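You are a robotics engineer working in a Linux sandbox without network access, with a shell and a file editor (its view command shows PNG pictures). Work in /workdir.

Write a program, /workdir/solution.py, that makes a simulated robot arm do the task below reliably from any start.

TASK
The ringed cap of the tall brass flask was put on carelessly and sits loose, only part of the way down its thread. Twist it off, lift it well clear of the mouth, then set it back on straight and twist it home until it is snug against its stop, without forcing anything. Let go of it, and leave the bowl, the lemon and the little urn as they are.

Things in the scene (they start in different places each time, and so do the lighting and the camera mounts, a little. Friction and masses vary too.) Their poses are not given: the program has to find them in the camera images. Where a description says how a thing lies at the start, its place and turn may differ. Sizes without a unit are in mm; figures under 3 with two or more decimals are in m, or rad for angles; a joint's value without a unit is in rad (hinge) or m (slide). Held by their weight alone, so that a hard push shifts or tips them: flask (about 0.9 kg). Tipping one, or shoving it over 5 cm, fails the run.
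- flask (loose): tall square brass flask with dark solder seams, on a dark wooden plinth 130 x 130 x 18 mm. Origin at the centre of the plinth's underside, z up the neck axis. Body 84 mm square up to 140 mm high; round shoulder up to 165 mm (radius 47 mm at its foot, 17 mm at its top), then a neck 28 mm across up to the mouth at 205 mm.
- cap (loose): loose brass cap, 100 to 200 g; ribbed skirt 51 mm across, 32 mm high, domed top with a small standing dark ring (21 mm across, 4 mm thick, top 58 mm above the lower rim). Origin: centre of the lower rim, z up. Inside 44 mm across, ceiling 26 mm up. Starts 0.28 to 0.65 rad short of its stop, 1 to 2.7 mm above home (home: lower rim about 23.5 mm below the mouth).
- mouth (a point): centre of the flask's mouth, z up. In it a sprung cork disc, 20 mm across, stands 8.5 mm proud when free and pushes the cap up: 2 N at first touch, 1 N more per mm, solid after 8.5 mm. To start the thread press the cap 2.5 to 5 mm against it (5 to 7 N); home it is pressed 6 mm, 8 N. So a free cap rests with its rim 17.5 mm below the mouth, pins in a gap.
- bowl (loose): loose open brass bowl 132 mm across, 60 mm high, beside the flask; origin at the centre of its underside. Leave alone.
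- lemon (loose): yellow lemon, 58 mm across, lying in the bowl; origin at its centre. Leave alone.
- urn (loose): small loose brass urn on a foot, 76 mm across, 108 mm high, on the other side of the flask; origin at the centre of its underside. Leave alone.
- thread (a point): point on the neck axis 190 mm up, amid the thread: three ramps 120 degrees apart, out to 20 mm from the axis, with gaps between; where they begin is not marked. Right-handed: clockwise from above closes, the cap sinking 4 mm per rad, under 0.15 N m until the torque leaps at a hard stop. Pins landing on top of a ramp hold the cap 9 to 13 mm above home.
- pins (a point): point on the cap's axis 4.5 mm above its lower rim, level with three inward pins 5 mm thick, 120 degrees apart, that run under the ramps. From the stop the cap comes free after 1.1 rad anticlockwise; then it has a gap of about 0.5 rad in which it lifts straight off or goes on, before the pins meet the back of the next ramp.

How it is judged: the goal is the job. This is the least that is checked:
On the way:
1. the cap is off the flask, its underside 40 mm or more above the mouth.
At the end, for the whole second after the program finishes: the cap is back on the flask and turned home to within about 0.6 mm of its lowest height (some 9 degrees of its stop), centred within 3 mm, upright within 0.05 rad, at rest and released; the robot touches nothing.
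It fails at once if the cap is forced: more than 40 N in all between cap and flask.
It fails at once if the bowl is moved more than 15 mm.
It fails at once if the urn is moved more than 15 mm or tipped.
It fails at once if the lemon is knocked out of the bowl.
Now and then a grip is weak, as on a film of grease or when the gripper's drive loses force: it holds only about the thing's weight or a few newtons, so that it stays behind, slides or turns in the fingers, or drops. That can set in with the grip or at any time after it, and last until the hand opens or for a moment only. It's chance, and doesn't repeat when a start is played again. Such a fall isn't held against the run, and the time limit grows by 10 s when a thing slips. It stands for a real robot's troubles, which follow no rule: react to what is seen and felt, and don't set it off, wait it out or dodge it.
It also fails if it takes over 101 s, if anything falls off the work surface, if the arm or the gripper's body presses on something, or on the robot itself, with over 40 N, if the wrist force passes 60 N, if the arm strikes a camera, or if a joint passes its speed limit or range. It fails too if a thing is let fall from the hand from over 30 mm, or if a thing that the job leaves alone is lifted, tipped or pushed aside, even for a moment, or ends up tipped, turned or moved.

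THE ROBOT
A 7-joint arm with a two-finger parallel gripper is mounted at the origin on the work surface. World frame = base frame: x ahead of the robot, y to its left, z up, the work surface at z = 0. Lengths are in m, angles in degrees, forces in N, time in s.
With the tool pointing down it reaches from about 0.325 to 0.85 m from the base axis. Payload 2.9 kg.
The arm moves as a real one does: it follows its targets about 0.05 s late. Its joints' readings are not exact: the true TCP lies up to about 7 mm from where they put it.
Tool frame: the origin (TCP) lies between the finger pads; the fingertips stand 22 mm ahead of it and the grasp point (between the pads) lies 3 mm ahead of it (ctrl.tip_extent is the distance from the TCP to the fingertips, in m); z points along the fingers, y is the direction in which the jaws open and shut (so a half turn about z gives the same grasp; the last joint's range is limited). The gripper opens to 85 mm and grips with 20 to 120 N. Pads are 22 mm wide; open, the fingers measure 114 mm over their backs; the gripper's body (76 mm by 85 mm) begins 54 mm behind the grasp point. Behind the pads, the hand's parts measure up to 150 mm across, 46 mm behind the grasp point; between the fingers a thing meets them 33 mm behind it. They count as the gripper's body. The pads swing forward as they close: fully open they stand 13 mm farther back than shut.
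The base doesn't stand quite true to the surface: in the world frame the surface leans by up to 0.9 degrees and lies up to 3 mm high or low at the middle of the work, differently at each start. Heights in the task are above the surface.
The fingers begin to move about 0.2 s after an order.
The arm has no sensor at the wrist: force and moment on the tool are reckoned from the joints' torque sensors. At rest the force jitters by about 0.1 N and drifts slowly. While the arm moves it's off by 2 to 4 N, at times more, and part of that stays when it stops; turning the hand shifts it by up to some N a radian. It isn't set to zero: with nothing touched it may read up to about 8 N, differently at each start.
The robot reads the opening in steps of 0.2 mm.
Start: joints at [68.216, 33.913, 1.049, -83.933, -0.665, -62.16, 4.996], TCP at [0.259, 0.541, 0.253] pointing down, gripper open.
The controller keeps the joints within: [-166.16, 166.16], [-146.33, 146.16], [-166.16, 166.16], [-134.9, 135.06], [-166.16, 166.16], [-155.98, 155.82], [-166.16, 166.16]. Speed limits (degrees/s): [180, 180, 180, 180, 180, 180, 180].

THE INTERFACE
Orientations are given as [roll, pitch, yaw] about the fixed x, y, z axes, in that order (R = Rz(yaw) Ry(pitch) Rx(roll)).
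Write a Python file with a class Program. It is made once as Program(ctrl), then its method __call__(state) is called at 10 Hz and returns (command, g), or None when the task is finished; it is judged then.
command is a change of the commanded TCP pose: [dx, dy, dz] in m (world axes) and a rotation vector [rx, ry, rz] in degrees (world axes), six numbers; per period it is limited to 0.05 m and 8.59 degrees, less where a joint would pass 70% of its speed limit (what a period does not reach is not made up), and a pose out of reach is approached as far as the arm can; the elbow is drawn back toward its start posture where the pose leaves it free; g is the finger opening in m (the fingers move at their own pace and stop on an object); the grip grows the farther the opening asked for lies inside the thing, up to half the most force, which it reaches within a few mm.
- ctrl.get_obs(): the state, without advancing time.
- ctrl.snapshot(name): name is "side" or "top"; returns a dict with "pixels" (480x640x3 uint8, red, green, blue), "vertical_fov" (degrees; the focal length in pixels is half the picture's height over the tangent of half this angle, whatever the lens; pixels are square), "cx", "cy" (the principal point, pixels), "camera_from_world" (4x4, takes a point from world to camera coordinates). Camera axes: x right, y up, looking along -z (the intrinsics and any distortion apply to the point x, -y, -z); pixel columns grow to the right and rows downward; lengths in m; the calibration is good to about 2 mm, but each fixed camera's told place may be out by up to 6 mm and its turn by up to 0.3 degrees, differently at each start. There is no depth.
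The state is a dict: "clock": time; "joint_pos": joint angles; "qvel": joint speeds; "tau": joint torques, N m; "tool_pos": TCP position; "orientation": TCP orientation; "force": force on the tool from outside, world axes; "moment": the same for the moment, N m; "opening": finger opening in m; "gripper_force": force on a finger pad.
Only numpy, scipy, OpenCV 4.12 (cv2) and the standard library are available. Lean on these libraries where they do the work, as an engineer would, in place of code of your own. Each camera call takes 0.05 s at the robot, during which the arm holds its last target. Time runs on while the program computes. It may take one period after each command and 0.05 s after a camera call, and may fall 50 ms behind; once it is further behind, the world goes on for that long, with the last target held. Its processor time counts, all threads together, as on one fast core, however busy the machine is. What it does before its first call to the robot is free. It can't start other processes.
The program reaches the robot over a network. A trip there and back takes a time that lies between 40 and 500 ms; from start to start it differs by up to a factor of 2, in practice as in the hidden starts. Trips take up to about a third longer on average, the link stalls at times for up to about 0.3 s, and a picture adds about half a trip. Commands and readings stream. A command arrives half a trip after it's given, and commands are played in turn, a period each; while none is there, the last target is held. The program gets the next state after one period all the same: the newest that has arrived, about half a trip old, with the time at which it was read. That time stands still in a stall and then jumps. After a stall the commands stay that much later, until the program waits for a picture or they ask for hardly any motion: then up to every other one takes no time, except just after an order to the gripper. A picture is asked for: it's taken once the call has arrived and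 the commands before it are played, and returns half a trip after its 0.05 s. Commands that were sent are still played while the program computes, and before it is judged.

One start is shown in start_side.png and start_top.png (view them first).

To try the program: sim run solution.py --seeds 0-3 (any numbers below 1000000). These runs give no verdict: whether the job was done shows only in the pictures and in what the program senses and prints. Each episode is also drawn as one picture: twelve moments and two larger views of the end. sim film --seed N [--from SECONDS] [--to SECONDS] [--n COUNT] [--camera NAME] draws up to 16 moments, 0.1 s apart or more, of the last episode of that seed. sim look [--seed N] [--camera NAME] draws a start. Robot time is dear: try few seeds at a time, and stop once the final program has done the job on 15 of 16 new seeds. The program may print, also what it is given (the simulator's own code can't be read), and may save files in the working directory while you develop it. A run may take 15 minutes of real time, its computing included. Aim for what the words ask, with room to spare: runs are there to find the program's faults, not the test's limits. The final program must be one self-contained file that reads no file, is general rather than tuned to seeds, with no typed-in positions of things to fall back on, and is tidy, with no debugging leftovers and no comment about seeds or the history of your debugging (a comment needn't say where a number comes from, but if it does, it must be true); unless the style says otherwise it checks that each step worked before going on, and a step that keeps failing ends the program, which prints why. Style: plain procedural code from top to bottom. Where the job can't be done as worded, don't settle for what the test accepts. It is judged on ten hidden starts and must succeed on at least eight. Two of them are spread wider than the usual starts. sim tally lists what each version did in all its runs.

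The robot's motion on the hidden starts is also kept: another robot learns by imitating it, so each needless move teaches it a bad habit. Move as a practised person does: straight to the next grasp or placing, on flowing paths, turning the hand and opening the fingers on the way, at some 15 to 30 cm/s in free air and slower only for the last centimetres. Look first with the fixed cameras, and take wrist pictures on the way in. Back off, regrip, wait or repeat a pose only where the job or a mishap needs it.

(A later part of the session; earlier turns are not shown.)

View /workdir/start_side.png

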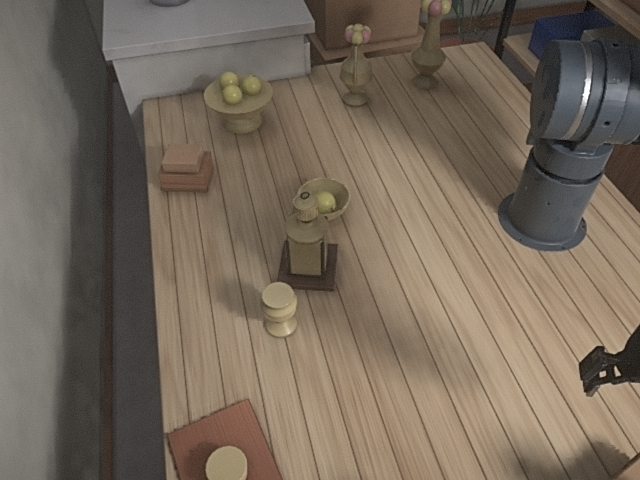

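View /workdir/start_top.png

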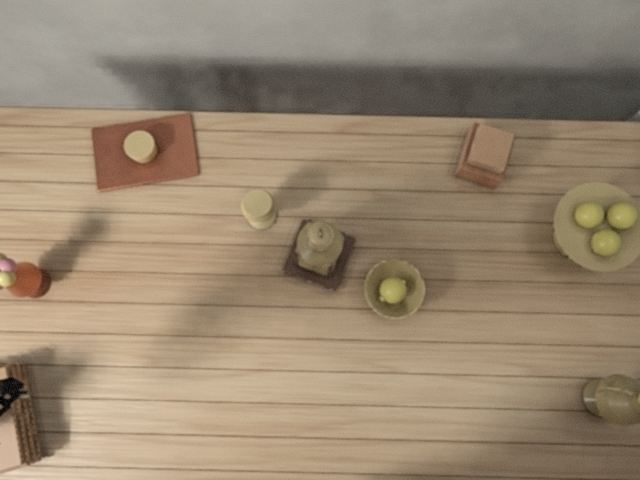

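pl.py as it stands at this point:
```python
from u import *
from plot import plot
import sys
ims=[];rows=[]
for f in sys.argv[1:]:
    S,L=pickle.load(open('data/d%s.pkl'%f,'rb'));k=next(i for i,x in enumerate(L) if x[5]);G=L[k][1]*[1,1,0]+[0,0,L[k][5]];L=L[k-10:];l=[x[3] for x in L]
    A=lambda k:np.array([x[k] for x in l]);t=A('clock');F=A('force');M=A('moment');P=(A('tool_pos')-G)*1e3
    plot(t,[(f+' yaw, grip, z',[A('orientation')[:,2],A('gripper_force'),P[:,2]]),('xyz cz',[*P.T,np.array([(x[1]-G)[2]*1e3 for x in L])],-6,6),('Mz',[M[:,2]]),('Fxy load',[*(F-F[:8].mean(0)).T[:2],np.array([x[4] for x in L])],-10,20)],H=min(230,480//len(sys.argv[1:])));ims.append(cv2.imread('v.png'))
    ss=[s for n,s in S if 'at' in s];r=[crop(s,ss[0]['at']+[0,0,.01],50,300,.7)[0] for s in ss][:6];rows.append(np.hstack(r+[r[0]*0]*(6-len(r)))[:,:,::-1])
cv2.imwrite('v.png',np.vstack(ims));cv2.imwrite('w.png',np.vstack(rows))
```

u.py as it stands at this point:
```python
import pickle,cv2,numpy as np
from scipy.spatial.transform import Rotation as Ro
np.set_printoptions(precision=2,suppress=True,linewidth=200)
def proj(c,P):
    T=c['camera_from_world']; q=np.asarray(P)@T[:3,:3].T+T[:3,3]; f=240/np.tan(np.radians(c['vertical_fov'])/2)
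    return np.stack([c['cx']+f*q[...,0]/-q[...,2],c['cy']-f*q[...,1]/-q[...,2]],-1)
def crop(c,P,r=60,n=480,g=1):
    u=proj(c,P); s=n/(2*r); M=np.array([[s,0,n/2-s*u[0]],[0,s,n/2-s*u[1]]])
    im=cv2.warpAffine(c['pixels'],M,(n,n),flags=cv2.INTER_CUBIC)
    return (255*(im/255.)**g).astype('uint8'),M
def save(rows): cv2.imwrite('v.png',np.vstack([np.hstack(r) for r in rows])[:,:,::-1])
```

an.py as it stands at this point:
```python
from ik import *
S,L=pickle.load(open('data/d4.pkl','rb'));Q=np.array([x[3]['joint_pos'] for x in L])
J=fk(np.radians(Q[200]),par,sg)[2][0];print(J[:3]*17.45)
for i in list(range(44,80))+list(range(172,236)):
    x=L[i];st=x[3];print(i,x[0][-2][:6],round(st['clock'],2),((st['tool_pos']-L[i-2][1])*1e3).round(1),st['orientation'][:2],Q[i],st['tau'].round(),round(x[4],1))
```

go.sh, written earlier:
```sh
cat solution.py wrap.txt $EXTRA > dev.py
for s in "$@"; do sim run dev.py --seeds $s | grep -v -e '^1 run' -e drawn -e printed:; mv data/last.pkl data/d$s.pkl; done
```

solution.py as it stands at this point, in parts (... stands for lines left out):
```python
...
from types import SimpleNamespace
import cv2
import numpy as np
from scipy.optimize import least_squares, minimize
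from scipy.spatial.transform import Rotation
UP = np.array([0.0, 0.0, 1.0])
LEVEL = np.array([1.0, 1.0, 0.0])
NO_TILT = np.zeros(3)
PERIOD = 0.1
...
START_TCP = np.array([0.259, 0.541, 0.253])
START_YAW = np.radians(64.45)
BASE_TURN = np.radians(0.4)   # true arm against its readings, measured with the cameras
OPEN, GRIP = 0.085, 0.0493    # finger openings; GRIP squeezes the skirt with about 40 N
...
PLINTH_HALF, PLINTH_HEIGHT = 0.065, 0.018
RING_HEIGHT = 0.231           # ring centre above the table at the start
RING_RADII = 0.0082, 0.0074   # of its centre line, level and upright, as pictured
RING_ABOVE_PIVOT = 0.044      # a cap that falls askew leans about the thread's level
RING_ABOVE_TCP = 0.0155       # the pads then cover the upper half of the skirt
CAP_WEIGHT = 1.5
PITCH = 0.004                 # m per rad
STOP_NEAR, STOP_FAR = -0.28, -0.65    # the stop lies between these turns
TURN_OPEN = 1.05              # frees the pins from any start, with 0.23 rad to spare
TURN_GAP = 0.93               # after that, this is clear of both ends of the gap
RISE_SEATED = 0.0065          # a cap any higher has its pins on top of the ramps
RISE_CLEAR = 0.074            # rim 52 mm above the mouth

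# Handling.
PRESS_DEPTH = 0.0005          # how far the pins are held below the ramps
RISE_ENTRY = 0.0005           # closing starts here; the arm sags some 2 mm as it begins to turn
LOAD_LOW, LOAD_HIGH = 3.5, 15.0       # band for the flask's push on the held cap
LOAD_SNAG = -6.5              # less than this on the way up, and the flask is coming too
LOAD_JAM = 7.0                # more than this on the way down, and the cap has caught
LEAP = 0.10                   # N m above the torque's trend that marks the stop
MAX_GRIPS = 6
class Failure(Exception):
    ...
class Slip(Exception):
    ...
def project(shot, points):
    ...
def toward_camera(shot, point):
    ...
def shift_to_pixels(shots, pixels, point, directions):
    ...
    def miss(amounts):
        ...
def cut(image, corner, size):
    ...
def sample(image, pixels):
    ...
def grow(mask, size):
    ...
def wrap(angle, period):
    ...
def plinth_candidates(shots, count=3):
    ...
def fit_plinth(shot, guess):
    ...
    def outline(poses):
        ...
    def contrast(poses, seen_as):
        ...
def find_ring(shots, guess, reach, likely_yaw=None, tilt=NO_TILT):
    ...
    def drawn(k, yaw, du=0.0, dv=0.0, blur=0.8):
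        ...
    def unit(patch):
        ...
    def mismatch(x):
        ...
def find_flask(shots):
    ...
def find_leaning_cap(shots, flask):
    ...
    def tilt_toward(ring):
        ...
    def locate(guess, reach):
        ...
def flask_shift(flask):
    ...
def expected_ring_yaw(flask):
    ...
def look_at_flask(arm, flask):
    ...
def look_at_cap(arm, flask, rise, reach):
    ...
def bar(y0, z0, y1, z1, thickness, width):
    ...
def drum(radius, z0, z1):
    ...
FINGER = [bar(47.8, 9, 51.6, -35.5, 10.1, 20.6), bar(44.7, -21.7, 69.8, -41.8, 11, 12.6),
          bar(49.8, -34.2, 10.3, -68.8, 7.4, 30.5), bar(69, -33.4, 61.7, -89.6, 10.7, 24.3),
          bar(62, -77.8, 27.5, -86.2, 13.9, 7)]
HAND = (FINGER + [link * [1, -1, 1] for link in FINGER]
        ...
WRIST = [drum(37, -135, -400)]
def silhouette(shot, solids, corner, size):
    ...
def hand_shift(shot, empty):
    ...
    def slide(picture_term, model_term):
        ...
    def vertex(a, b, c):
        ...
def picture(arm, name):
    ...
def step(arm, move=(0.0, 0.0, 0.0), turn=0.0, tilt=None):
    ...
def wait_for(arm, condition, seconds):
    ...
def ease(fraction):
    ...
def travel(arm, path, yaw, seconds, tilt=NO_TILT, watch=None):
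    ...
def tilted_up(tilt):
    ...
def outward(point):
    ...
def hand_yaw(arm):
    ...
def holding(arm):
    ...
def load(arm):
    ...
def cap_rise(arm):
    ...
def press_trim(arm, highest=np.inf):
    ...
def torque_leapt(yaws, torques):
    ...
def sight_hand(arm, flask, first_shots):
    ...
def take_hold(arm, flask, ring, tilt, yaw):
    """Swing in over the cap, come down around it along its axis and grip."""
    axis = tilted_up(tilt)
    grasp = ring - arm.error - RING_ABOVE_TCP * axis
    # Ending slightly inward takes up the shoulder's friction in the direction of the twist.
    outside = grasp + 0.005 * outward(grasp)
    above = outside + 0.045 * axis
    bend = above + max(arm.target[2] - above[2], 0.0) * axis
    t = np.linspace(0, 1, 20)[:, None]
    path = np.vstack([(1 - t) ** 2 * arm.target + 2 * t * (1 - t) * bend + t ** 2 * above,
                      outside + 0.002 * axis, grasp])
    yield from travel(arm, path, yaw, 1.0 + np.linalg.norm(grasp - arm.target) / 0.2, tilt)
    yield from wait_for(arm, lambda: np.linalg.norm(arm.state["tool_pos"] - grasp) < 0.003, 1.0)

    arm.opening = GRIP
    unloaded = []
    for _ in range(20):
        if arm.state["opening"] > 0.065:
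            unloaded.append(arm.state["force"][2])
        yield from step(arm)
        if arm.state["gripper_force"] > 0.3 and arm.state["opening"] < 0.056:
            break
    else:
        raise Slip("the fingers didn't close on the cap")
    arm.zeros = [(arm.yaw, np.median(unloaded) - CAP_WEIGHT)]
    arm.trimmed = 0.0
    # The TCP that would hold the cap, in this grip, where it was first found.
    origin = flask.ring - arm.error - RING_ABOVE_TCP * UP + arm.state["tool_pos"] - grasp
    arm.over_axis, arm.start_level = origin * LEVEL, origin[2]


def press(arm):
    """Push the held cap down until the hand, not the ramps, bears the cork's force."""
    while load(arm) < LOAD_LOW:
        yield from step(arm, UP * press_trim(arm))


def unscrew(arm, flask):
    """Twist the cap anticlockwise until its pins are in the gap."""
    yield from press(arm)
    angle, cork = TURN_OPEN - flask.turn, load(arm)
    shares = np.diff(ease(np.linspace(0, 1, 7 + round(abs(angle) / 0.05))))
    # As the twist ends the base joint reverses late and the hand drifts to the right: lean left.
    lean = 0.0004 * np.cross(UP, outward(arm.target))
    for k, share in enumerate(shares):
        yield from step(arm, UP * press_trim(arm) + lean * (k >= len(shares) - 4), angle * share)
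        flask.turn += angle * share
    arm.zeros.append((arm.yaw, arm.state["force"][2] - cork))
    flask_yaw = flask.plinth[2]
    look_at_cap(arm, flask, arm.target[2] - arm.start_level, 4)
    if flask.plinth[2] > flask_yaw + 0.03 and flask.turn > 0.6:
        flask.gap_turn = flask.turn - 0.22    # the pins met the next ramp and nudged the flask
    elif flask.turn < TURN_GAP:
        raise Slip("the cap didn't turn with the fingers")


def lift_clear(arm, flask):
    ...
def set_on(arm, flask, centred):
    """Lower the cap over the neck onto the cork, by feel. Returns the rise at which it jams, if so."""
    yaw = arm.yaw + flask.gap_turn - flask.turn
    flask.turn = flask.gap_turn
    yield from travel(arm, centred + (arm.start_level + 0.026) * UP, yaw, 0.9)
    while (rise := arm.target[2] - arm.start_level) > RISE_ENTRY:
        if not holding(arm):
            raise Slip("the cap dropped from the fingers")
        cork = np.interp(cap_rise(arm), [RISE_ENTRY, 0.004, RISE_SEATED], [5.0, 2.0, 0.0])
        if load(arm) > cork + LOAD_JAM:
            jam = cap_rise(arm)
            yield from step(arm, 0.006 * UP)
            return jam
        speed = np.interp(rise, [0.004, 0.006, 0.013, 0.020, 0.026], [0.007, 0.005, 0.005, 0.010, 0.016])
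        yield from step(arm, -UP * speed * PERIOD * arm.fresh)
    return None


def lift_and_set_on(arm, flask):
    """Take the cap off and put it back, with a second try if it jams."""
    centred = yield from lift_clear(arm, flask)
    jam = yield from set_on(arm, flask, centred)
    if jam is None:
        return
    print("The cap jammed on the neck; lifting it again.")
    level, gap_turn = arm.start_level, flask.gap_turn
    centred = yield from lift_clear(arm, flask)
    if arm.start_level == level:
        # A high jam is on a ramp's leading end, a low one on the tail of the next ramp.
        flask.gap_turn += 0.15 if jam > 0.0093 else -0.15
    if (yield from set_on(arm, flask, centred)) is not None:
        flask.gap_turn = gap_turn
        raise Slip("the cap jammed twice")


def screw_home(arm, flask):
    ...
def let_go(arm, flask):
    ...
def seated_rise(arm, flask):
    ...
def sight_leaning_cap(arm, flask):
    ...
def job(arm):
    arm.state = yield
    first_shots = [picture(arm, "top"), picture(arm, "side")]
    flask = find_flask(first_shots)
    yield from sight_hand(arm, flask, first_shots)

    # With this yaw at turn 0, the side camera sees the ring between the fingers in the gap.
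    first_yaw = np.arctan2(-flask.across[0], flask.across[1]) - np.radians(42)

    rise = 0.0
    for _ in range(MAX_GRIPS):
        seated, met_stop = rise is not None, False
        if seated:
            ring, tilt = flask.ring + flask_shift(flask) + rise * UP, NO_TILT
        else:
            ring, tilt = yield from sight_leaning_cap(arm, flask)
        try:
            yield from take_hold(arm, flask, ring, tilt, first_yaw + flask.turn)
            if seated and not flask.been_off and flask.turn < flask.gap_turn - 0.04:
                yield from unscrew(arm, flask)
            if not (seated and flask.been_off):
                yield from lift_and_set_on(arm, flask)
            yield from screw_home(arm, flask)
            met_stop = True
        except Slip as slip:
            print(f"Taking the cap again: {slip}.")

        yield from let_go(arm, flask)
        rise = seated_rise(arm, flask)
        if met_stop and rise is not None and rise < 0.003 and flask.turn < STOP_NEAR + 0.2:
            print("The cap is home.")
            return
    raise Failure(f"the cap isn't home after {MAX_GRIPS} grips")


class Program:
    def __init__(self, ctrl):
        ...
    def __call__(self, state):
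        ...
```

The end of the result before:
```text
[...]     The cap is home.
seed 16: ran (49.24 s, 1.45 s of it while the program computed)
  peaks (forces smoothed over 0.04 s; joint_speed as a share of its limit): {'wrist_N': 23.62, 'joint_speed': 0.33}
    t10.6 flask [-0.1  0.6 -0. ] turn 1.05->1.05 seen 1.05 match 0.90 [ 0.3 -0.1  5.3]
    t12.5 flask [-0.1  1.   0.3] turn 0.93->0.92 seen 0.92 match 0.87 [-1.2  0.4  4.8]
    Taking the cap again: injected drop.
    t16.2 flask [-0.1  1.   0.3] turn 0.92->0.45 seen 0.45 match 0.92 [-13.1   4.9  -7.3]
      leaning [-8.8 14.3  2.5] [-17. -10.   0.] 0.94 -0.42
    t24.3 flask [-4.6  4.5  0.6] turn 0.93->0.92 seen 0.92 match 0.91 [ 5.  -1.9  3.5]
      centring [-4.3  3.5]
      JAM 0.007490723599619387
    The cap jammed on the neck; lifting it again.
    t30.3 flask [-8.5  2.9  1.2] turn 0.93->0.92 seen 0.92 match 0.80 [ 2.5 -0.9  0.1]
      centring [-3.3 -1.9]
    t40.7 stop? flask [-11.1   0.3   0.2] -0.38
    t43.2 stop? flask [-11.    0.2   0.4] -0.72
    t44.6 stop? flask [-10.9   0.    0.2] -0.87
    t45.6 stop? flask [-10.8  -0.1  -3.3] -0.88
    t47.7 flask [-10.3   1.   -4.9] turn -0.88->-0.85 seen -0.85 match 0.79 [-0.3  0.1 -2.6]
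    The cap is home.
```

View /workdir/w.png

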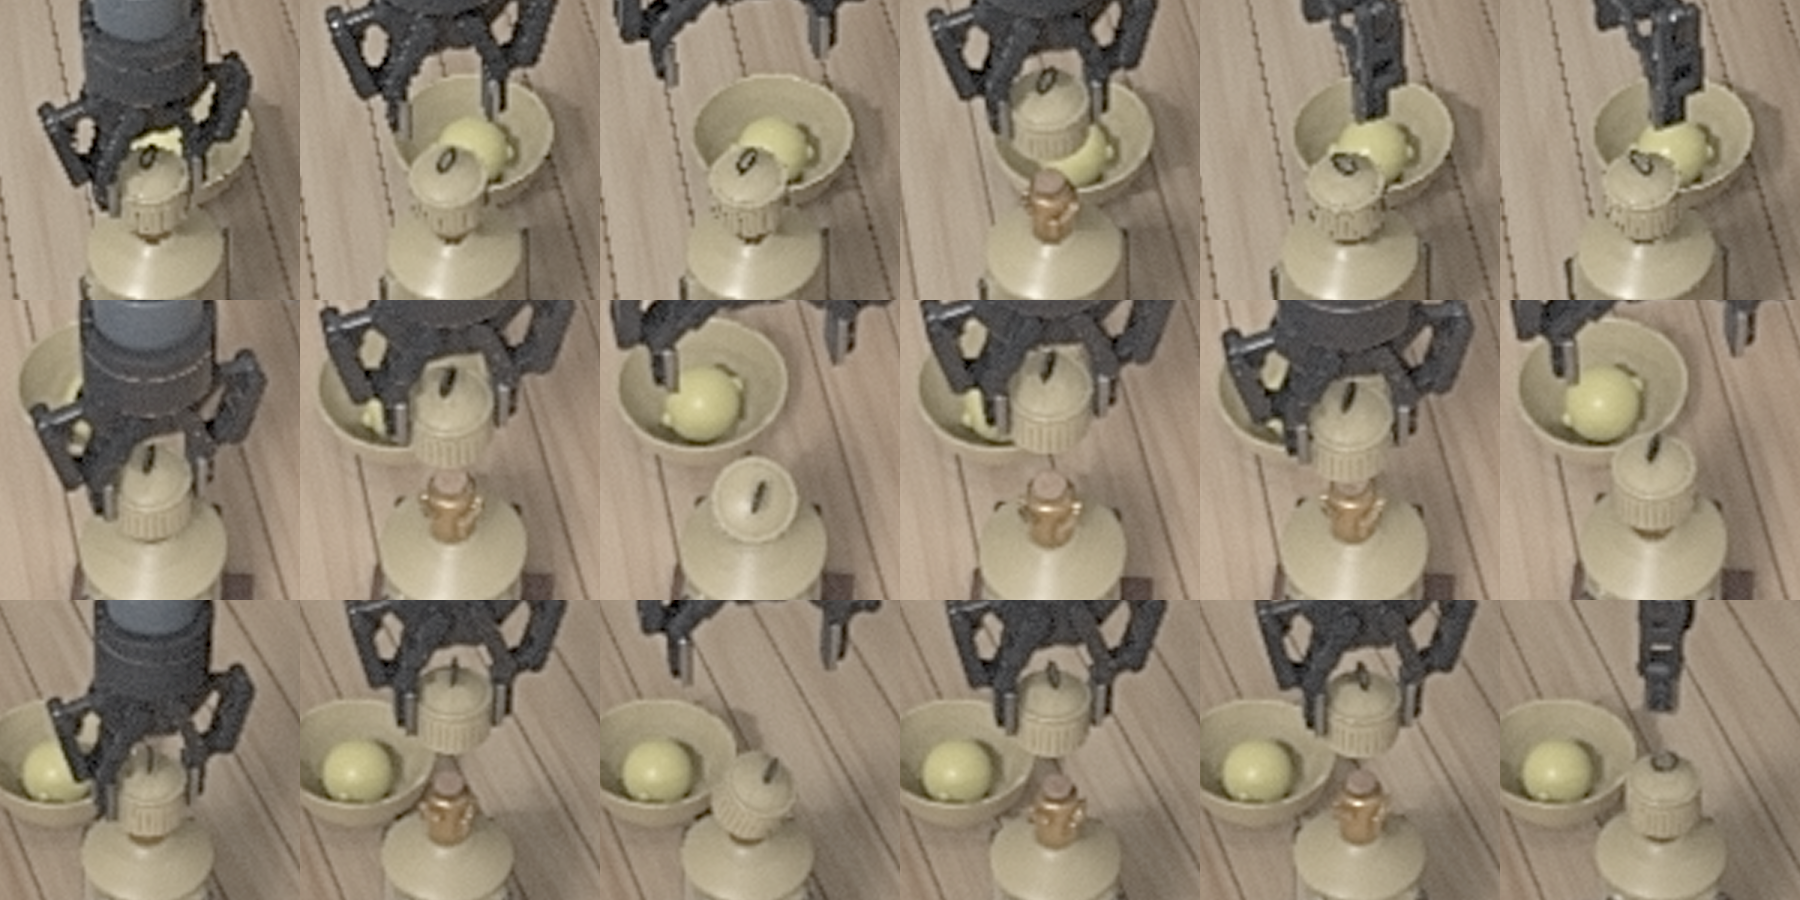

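```bash
cd /workdir; python3 pl.py 15 16
```

View /workdir/v.png

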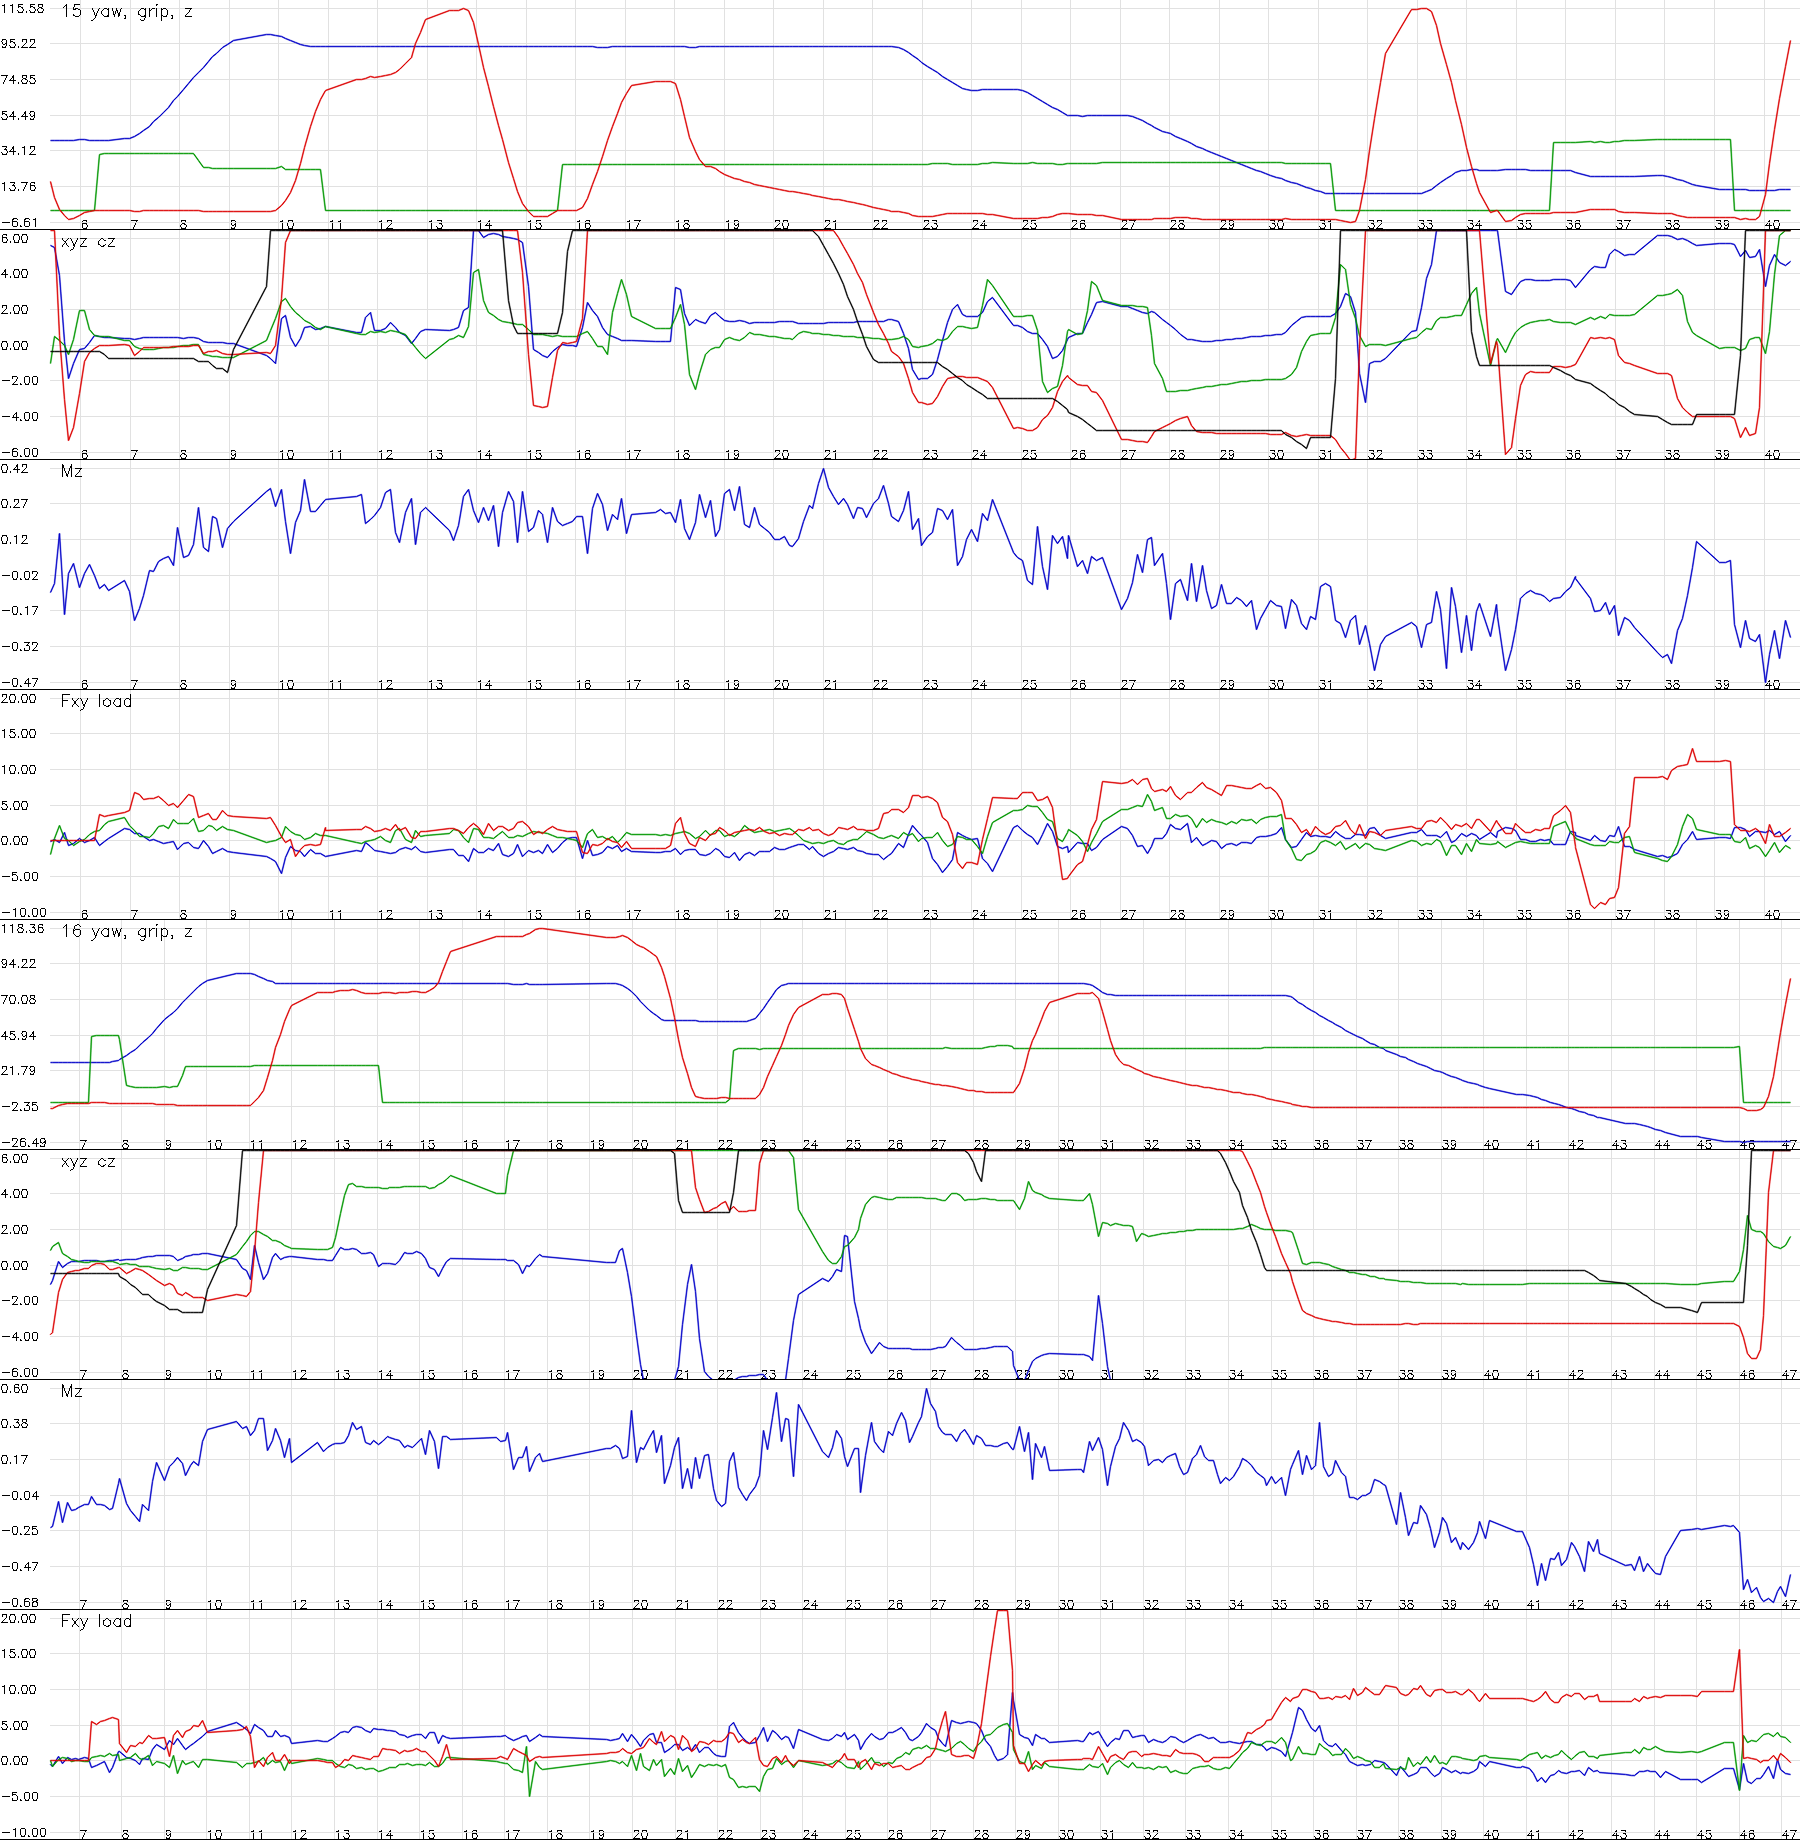

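```bash
cd /workdir; python3 - <<'E'
s=open('solution.py').read()
def rep(a,b):
    global s
    assert a in s,a
    s=s.replace(a,b)
def between(a,b,new):
    global s
    i=s.index(a);j=s.index(b,i);s=s[:i]+new+s[j:]
between("    while (rise := arm.target[2]","def lift_and_set_on(",'''    unloaded = []
    while True:
        rise = arm.target[2] - arm.start_level
        if not holding(arm):
            raise Slip("the cap dropped from the fingers")
        if rise < RISE_ENTRY - 0.006:
            raise Slip("the cork can't be felt")
        if load(arm) > LOAD_JAM and cap_rise(arm) > RISE_FREE:
            jam = cap_rise(arm)
            yield from step(arm, 0.006 * UP)
            return jam
        if cap_rise(arm) <= RISE_FREE and load(arm) > (LOAD_LOW if rise < RISE_ENTRY else LOAD_LOW + 2.0):
            arm.start_level = arm.target[2] - RISE_ENTRY    # the cork is the better gauge
            return None
        if 0.016 < cap_rise(arm) < 0.028:
            unloaded.append(arm.state["force"][2])
            arm.zeros[1] = (arm.yaw, np.median(unloaded))
        speed = np.interp(rise, [0.013, 0.020, 0.026], [0.005, 0.010, 0.016])
        yield from step(arm, -UP * speed * PERIOD * arm.fresh)


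''')
rep("RISE_SEATED =","RISE_FREE = 0.0042            # a free cap resting on the cork\nRISE_SEATED =")
rep("flask.ring + flask_shift(flask) + rise * UP, NO_TILT","flask.ring + flask_shift(flask) + min(PITCH * flask.turn, RISE_FREE) * UP, NO_TILT")
rep("look_at_cap(arm, flask, arm.target[2] - arm.start_level, 4)","look_at_cap(arm, flask, 0.001, 4)")
open('solution.py','w').write(s)
E
bash go.sh 20 21 22 23; python3 pl.py 20 21 22 23
```

View /workdir/v.png

```text
seed 20: ran (28.12 s, 0.45 s of it while the program computed)
  peaks (forces smoothed over 0.04 s; joint_speed as a share of its limit): {'wrist_N': 9.83, 'joint_speed': 0.2}
    t9.7 flask [ 1.  -1.9  3. ] turn 1.05->1.00 seen 1.00 match 0.98 [-0.1  0.  -0.5]
    t11.5 flask [ 1.7 -0.3  4.5] turn 0.78->0.75 seen 0.75 match 0.98 [ 0.2 -0.1  2.9]
      centring [0.4 1.7]
    t23.2 stop? flask [ 0.6 -0.9  4.2] -0.58
    t24.1 stop? flask [ 0.6 -0.9  4.2] -0.64
    t24.8 stop? flask [ 1.  -0.7  2.4] -0.68
    t26.7 flask [ 1.  -0.   2.1] turn -0.68->-0.67 seen -0.67 match 0.93 [ 0.4 -0.1 -2.8]
    The cap is home.
seed 21: ran (25.57 s, 0.37 s of it while the program computed)
  peaks (forces smoothed over 0.04 s; joint_speed as a share of its limit): {'wrist_N': 9.44, 'joint_speed': 0.17}
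    t9.7 flask [-0.3  0.1 -0.1] turn 1.05->1.05 seen 1.05 match 0.96 [ 0.8 -0.2 -0.3]
    t11.5 flask [-0.3  0.1 -0.1] turn 0.93->0.93 seen 0.93 match 0.97 [-0.5  0.1  0.1]
      centring [ 0.7 -0.2]
    t22.3 stop? flask [-0.1  0.5 -2.8] -0.36
    t24.1 flask [ 0.3  1.3 -3.8] turn -0.36->-0.34 seen -0.34 match 0.86 [ 0.1 -0.  -1. ]
    The cap is home.
seed 22: ran (30.06 s, 0.47 s of it while the program computed)
  peaks (forces smoothed over 0.04 s; joint_speed as a share of its limit): {'wrist_N': 10.72, 'joint_speed': 0.18}
    t11.1 flask [ 0.4 -0.3  0.3] turn 1.05->1.05 seen 1.05 match 0.90 [-0.1  0.  -1. ]
    t12.9 flask [0.9 1.2 0.9] turn 0.93->0.92 seen 0.92 match 0.76 [ 0.1 -0.   2.3]
      centring [0.5 1.5]
    t23.9 stop? flask [0.3 0.9 1.1] -0.41
    t25.4 stop? flask [ 3.2  3.2 -0.7] -0.58
    t26.8 stop? flask [ 4.8  4.1 -6.7] -0.64
    t28.6 flask [ 4.7  3.9 -7.7] turn -0.64->-0.62 seen -0.62 match 0.90 [ 0.4 -0.1 -1.8]
    The cap is home.
seed 23: ran (26.17 s, 0.45 s of it while the program computed)
  peaks (forces smoothed over 0.04 s; joint_speed as a share of its limit): {'wrist_N': 8.85, 'joint_speed': 0.18}
    t9.7 flask [-0.   0.1 -0.1] turn 1.05->1.05 seen 1.05 match 0.85 [-0.1  0.   1.4]
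    t11.4 flask [ 0.5  0.3 -0.1] turn 0.93->0.93 seen 0.93 match 0.95 [-0.3  0.1  1.8]
      centring [0.5 0.3]
    t22.9 stop? flask [ 0.4 -0.  -4.5] -0.39
    t24.7 flask [ 0.3  1.8 -6. ] turn -0.39->-0.37 seen -0.37 match 0.71 [ 0.3 -0.1 -1.8]
    The cap is home.
```

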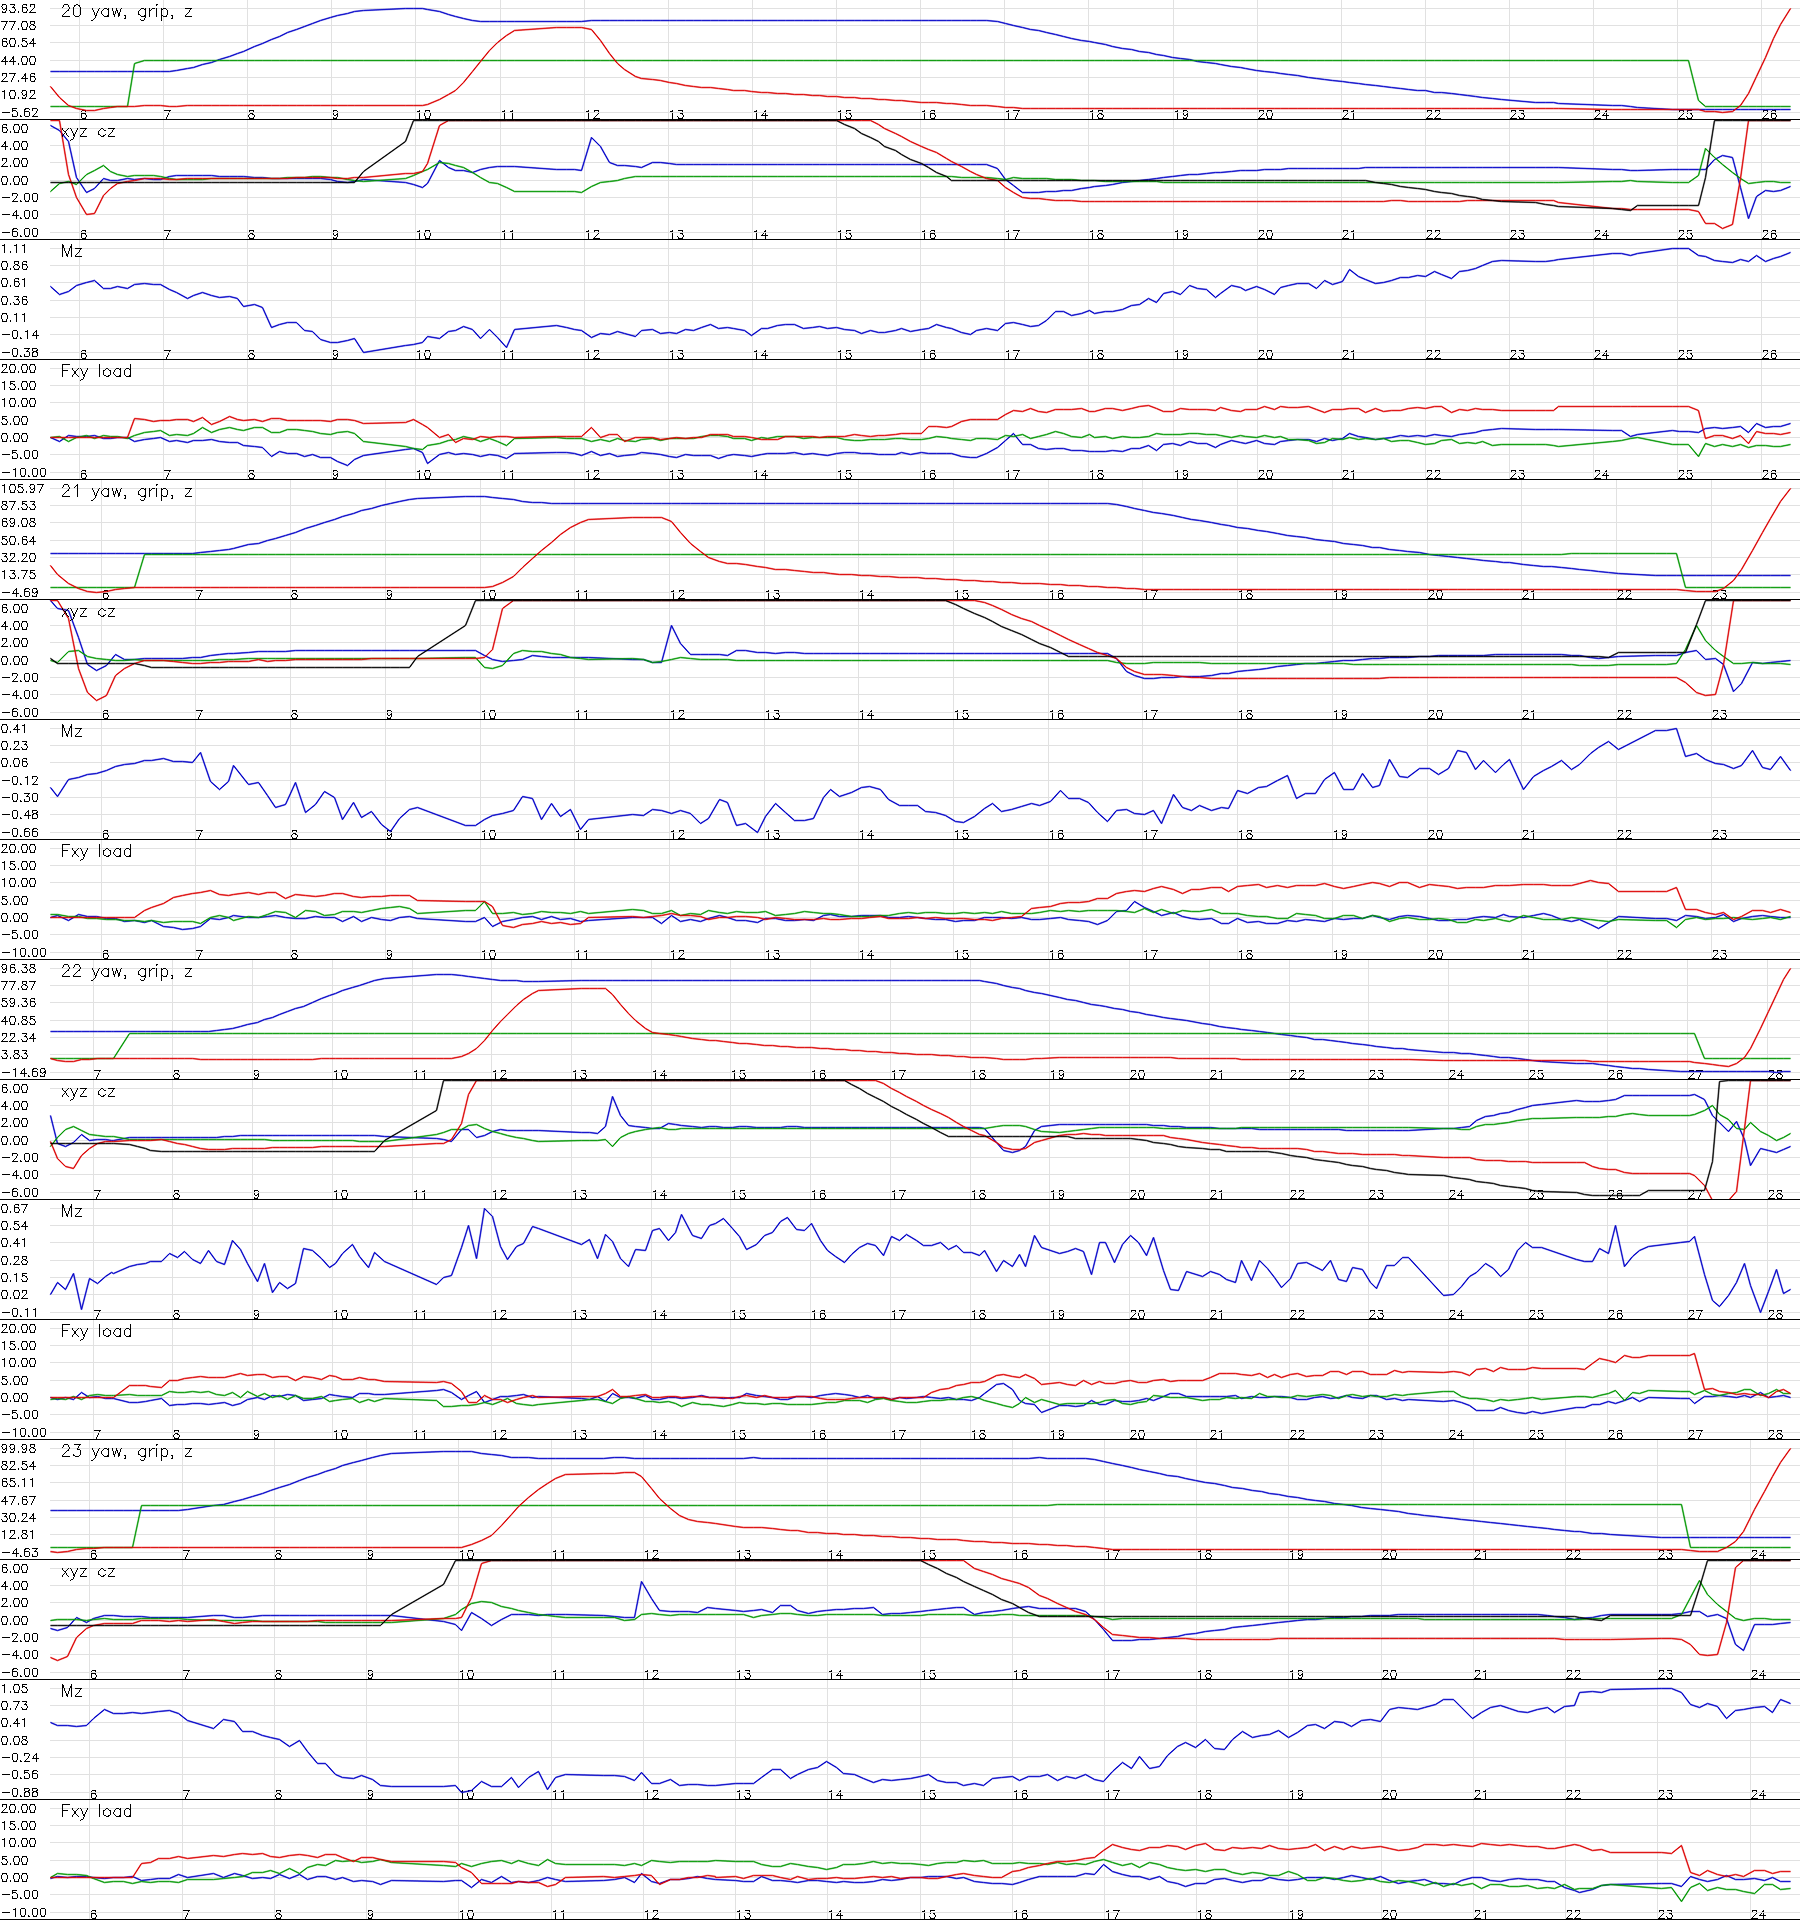

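```bash
cd /workdir; cat > an.py <<'E'
from u import *
for sd in 4,6,10,11,12,14,16,20,21,22,23:
    S,L=pickle.load(open('data/d%d.pkl'%sd,'rb'));i=[k for k,x in enumerate(L) if 'screw_home' in x[0]];j=len(i)-1
    while j and i[j-1]==i[j]-1:j-=1
    l=[L[k][3] for k in i[j:]];Y=np.unwrap(np.radians([x['orientation'][2] for x in l]));T=np.array([x['moment'][2] for x in l]);o=[]
    for n in range(max(10,len(Y)-26),len(Y)+1):
        y=Y[:n]-Y[n-1];t=T[:n];old=(np.arange(n)<n-6)&(abs(y)<.8);sp=y[old]-y[old].mean();sl=sp@t[old]/(sp@sp+.02);e=t[-4:]-t[old].mean()-sl*(y[-4:]-y[old].mean());o.append(e.mean())
    print(sd,round(np.std(t[old]-sl*sp),2),(np.array(o)*100).round().astype(int))
E
python3 an.py; python3 pl.py 20 21 22 23
```

View /workdir/w.png

```text
4 0.03 [-8 -6 -2 -1  1  2  1  2  3  4  6  5  4  3  2  1  2  3  4  4  3  3  3  6  8 11 13]
6 0.09 [ 15  14   9   2  -5  -9  -5  -3   2   4   5   6   8   5  -1  -3 -10  -9  -8  -7  -4  -1   1   4   7  13  19]
10 0.09 [  4   4   2   2  -6 -14 -20 -23 -19 -13  -8  -3  -3   1   5   7   4   5   2   4   7  10  10   3   4   0   3]
11 0.03 [ 5  2  1 -1 -2 -2 -1 -1 -3 -4 -6 -6 -4 -1  0  1  2  1  1  1  2  4  4  5  7 11 16]
12 0.11 [ -3  -3   1  -5 -11  -9 -11  -1   9  18  23  21  18  10   6   1  -6  -4  -9  -3  -1   6  13  16  20  18  20]
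14 0.07 [ -5  -5  -5  -4  -3  -3   2   5   9  10   7   0  -7 -10 -10  -3   4   9  11  10   9   6   5   4   6  10  12]
16 0.08 [-13  -8  -4   1   3   8  10  12  10  11  10  11  12   9   9   3   2   0   0   1  -1   0   0   6  13  20  25]
20 0.06 [ 1  1  3  1 -4 -6 -8 -7 -6 -3 -1 -1 -2  0 -1  1  5  8 13 14 14 13 12 12 13 13 13]
21 0.1 [ -3  -5  -1  -2   1   3   1   1   0   5   9   7   8   1  -2  -3 -13 -14 -17 -18 -10  -9  -4   0   3  11  13]
22 0.09 [ 4  5  9 14  9  5 -3 -7 -6 -1  3  5  5  6 11 15 20 19 15 10  8  7 13 11  9  9  3]
23 0.11 [ -6  -6  -2   1   6  10   8   9  11  11  10   1  -8 -15 -18 -19 -19 -20 -21 -23 -24 -21 -17  -9   1   7  15]
```

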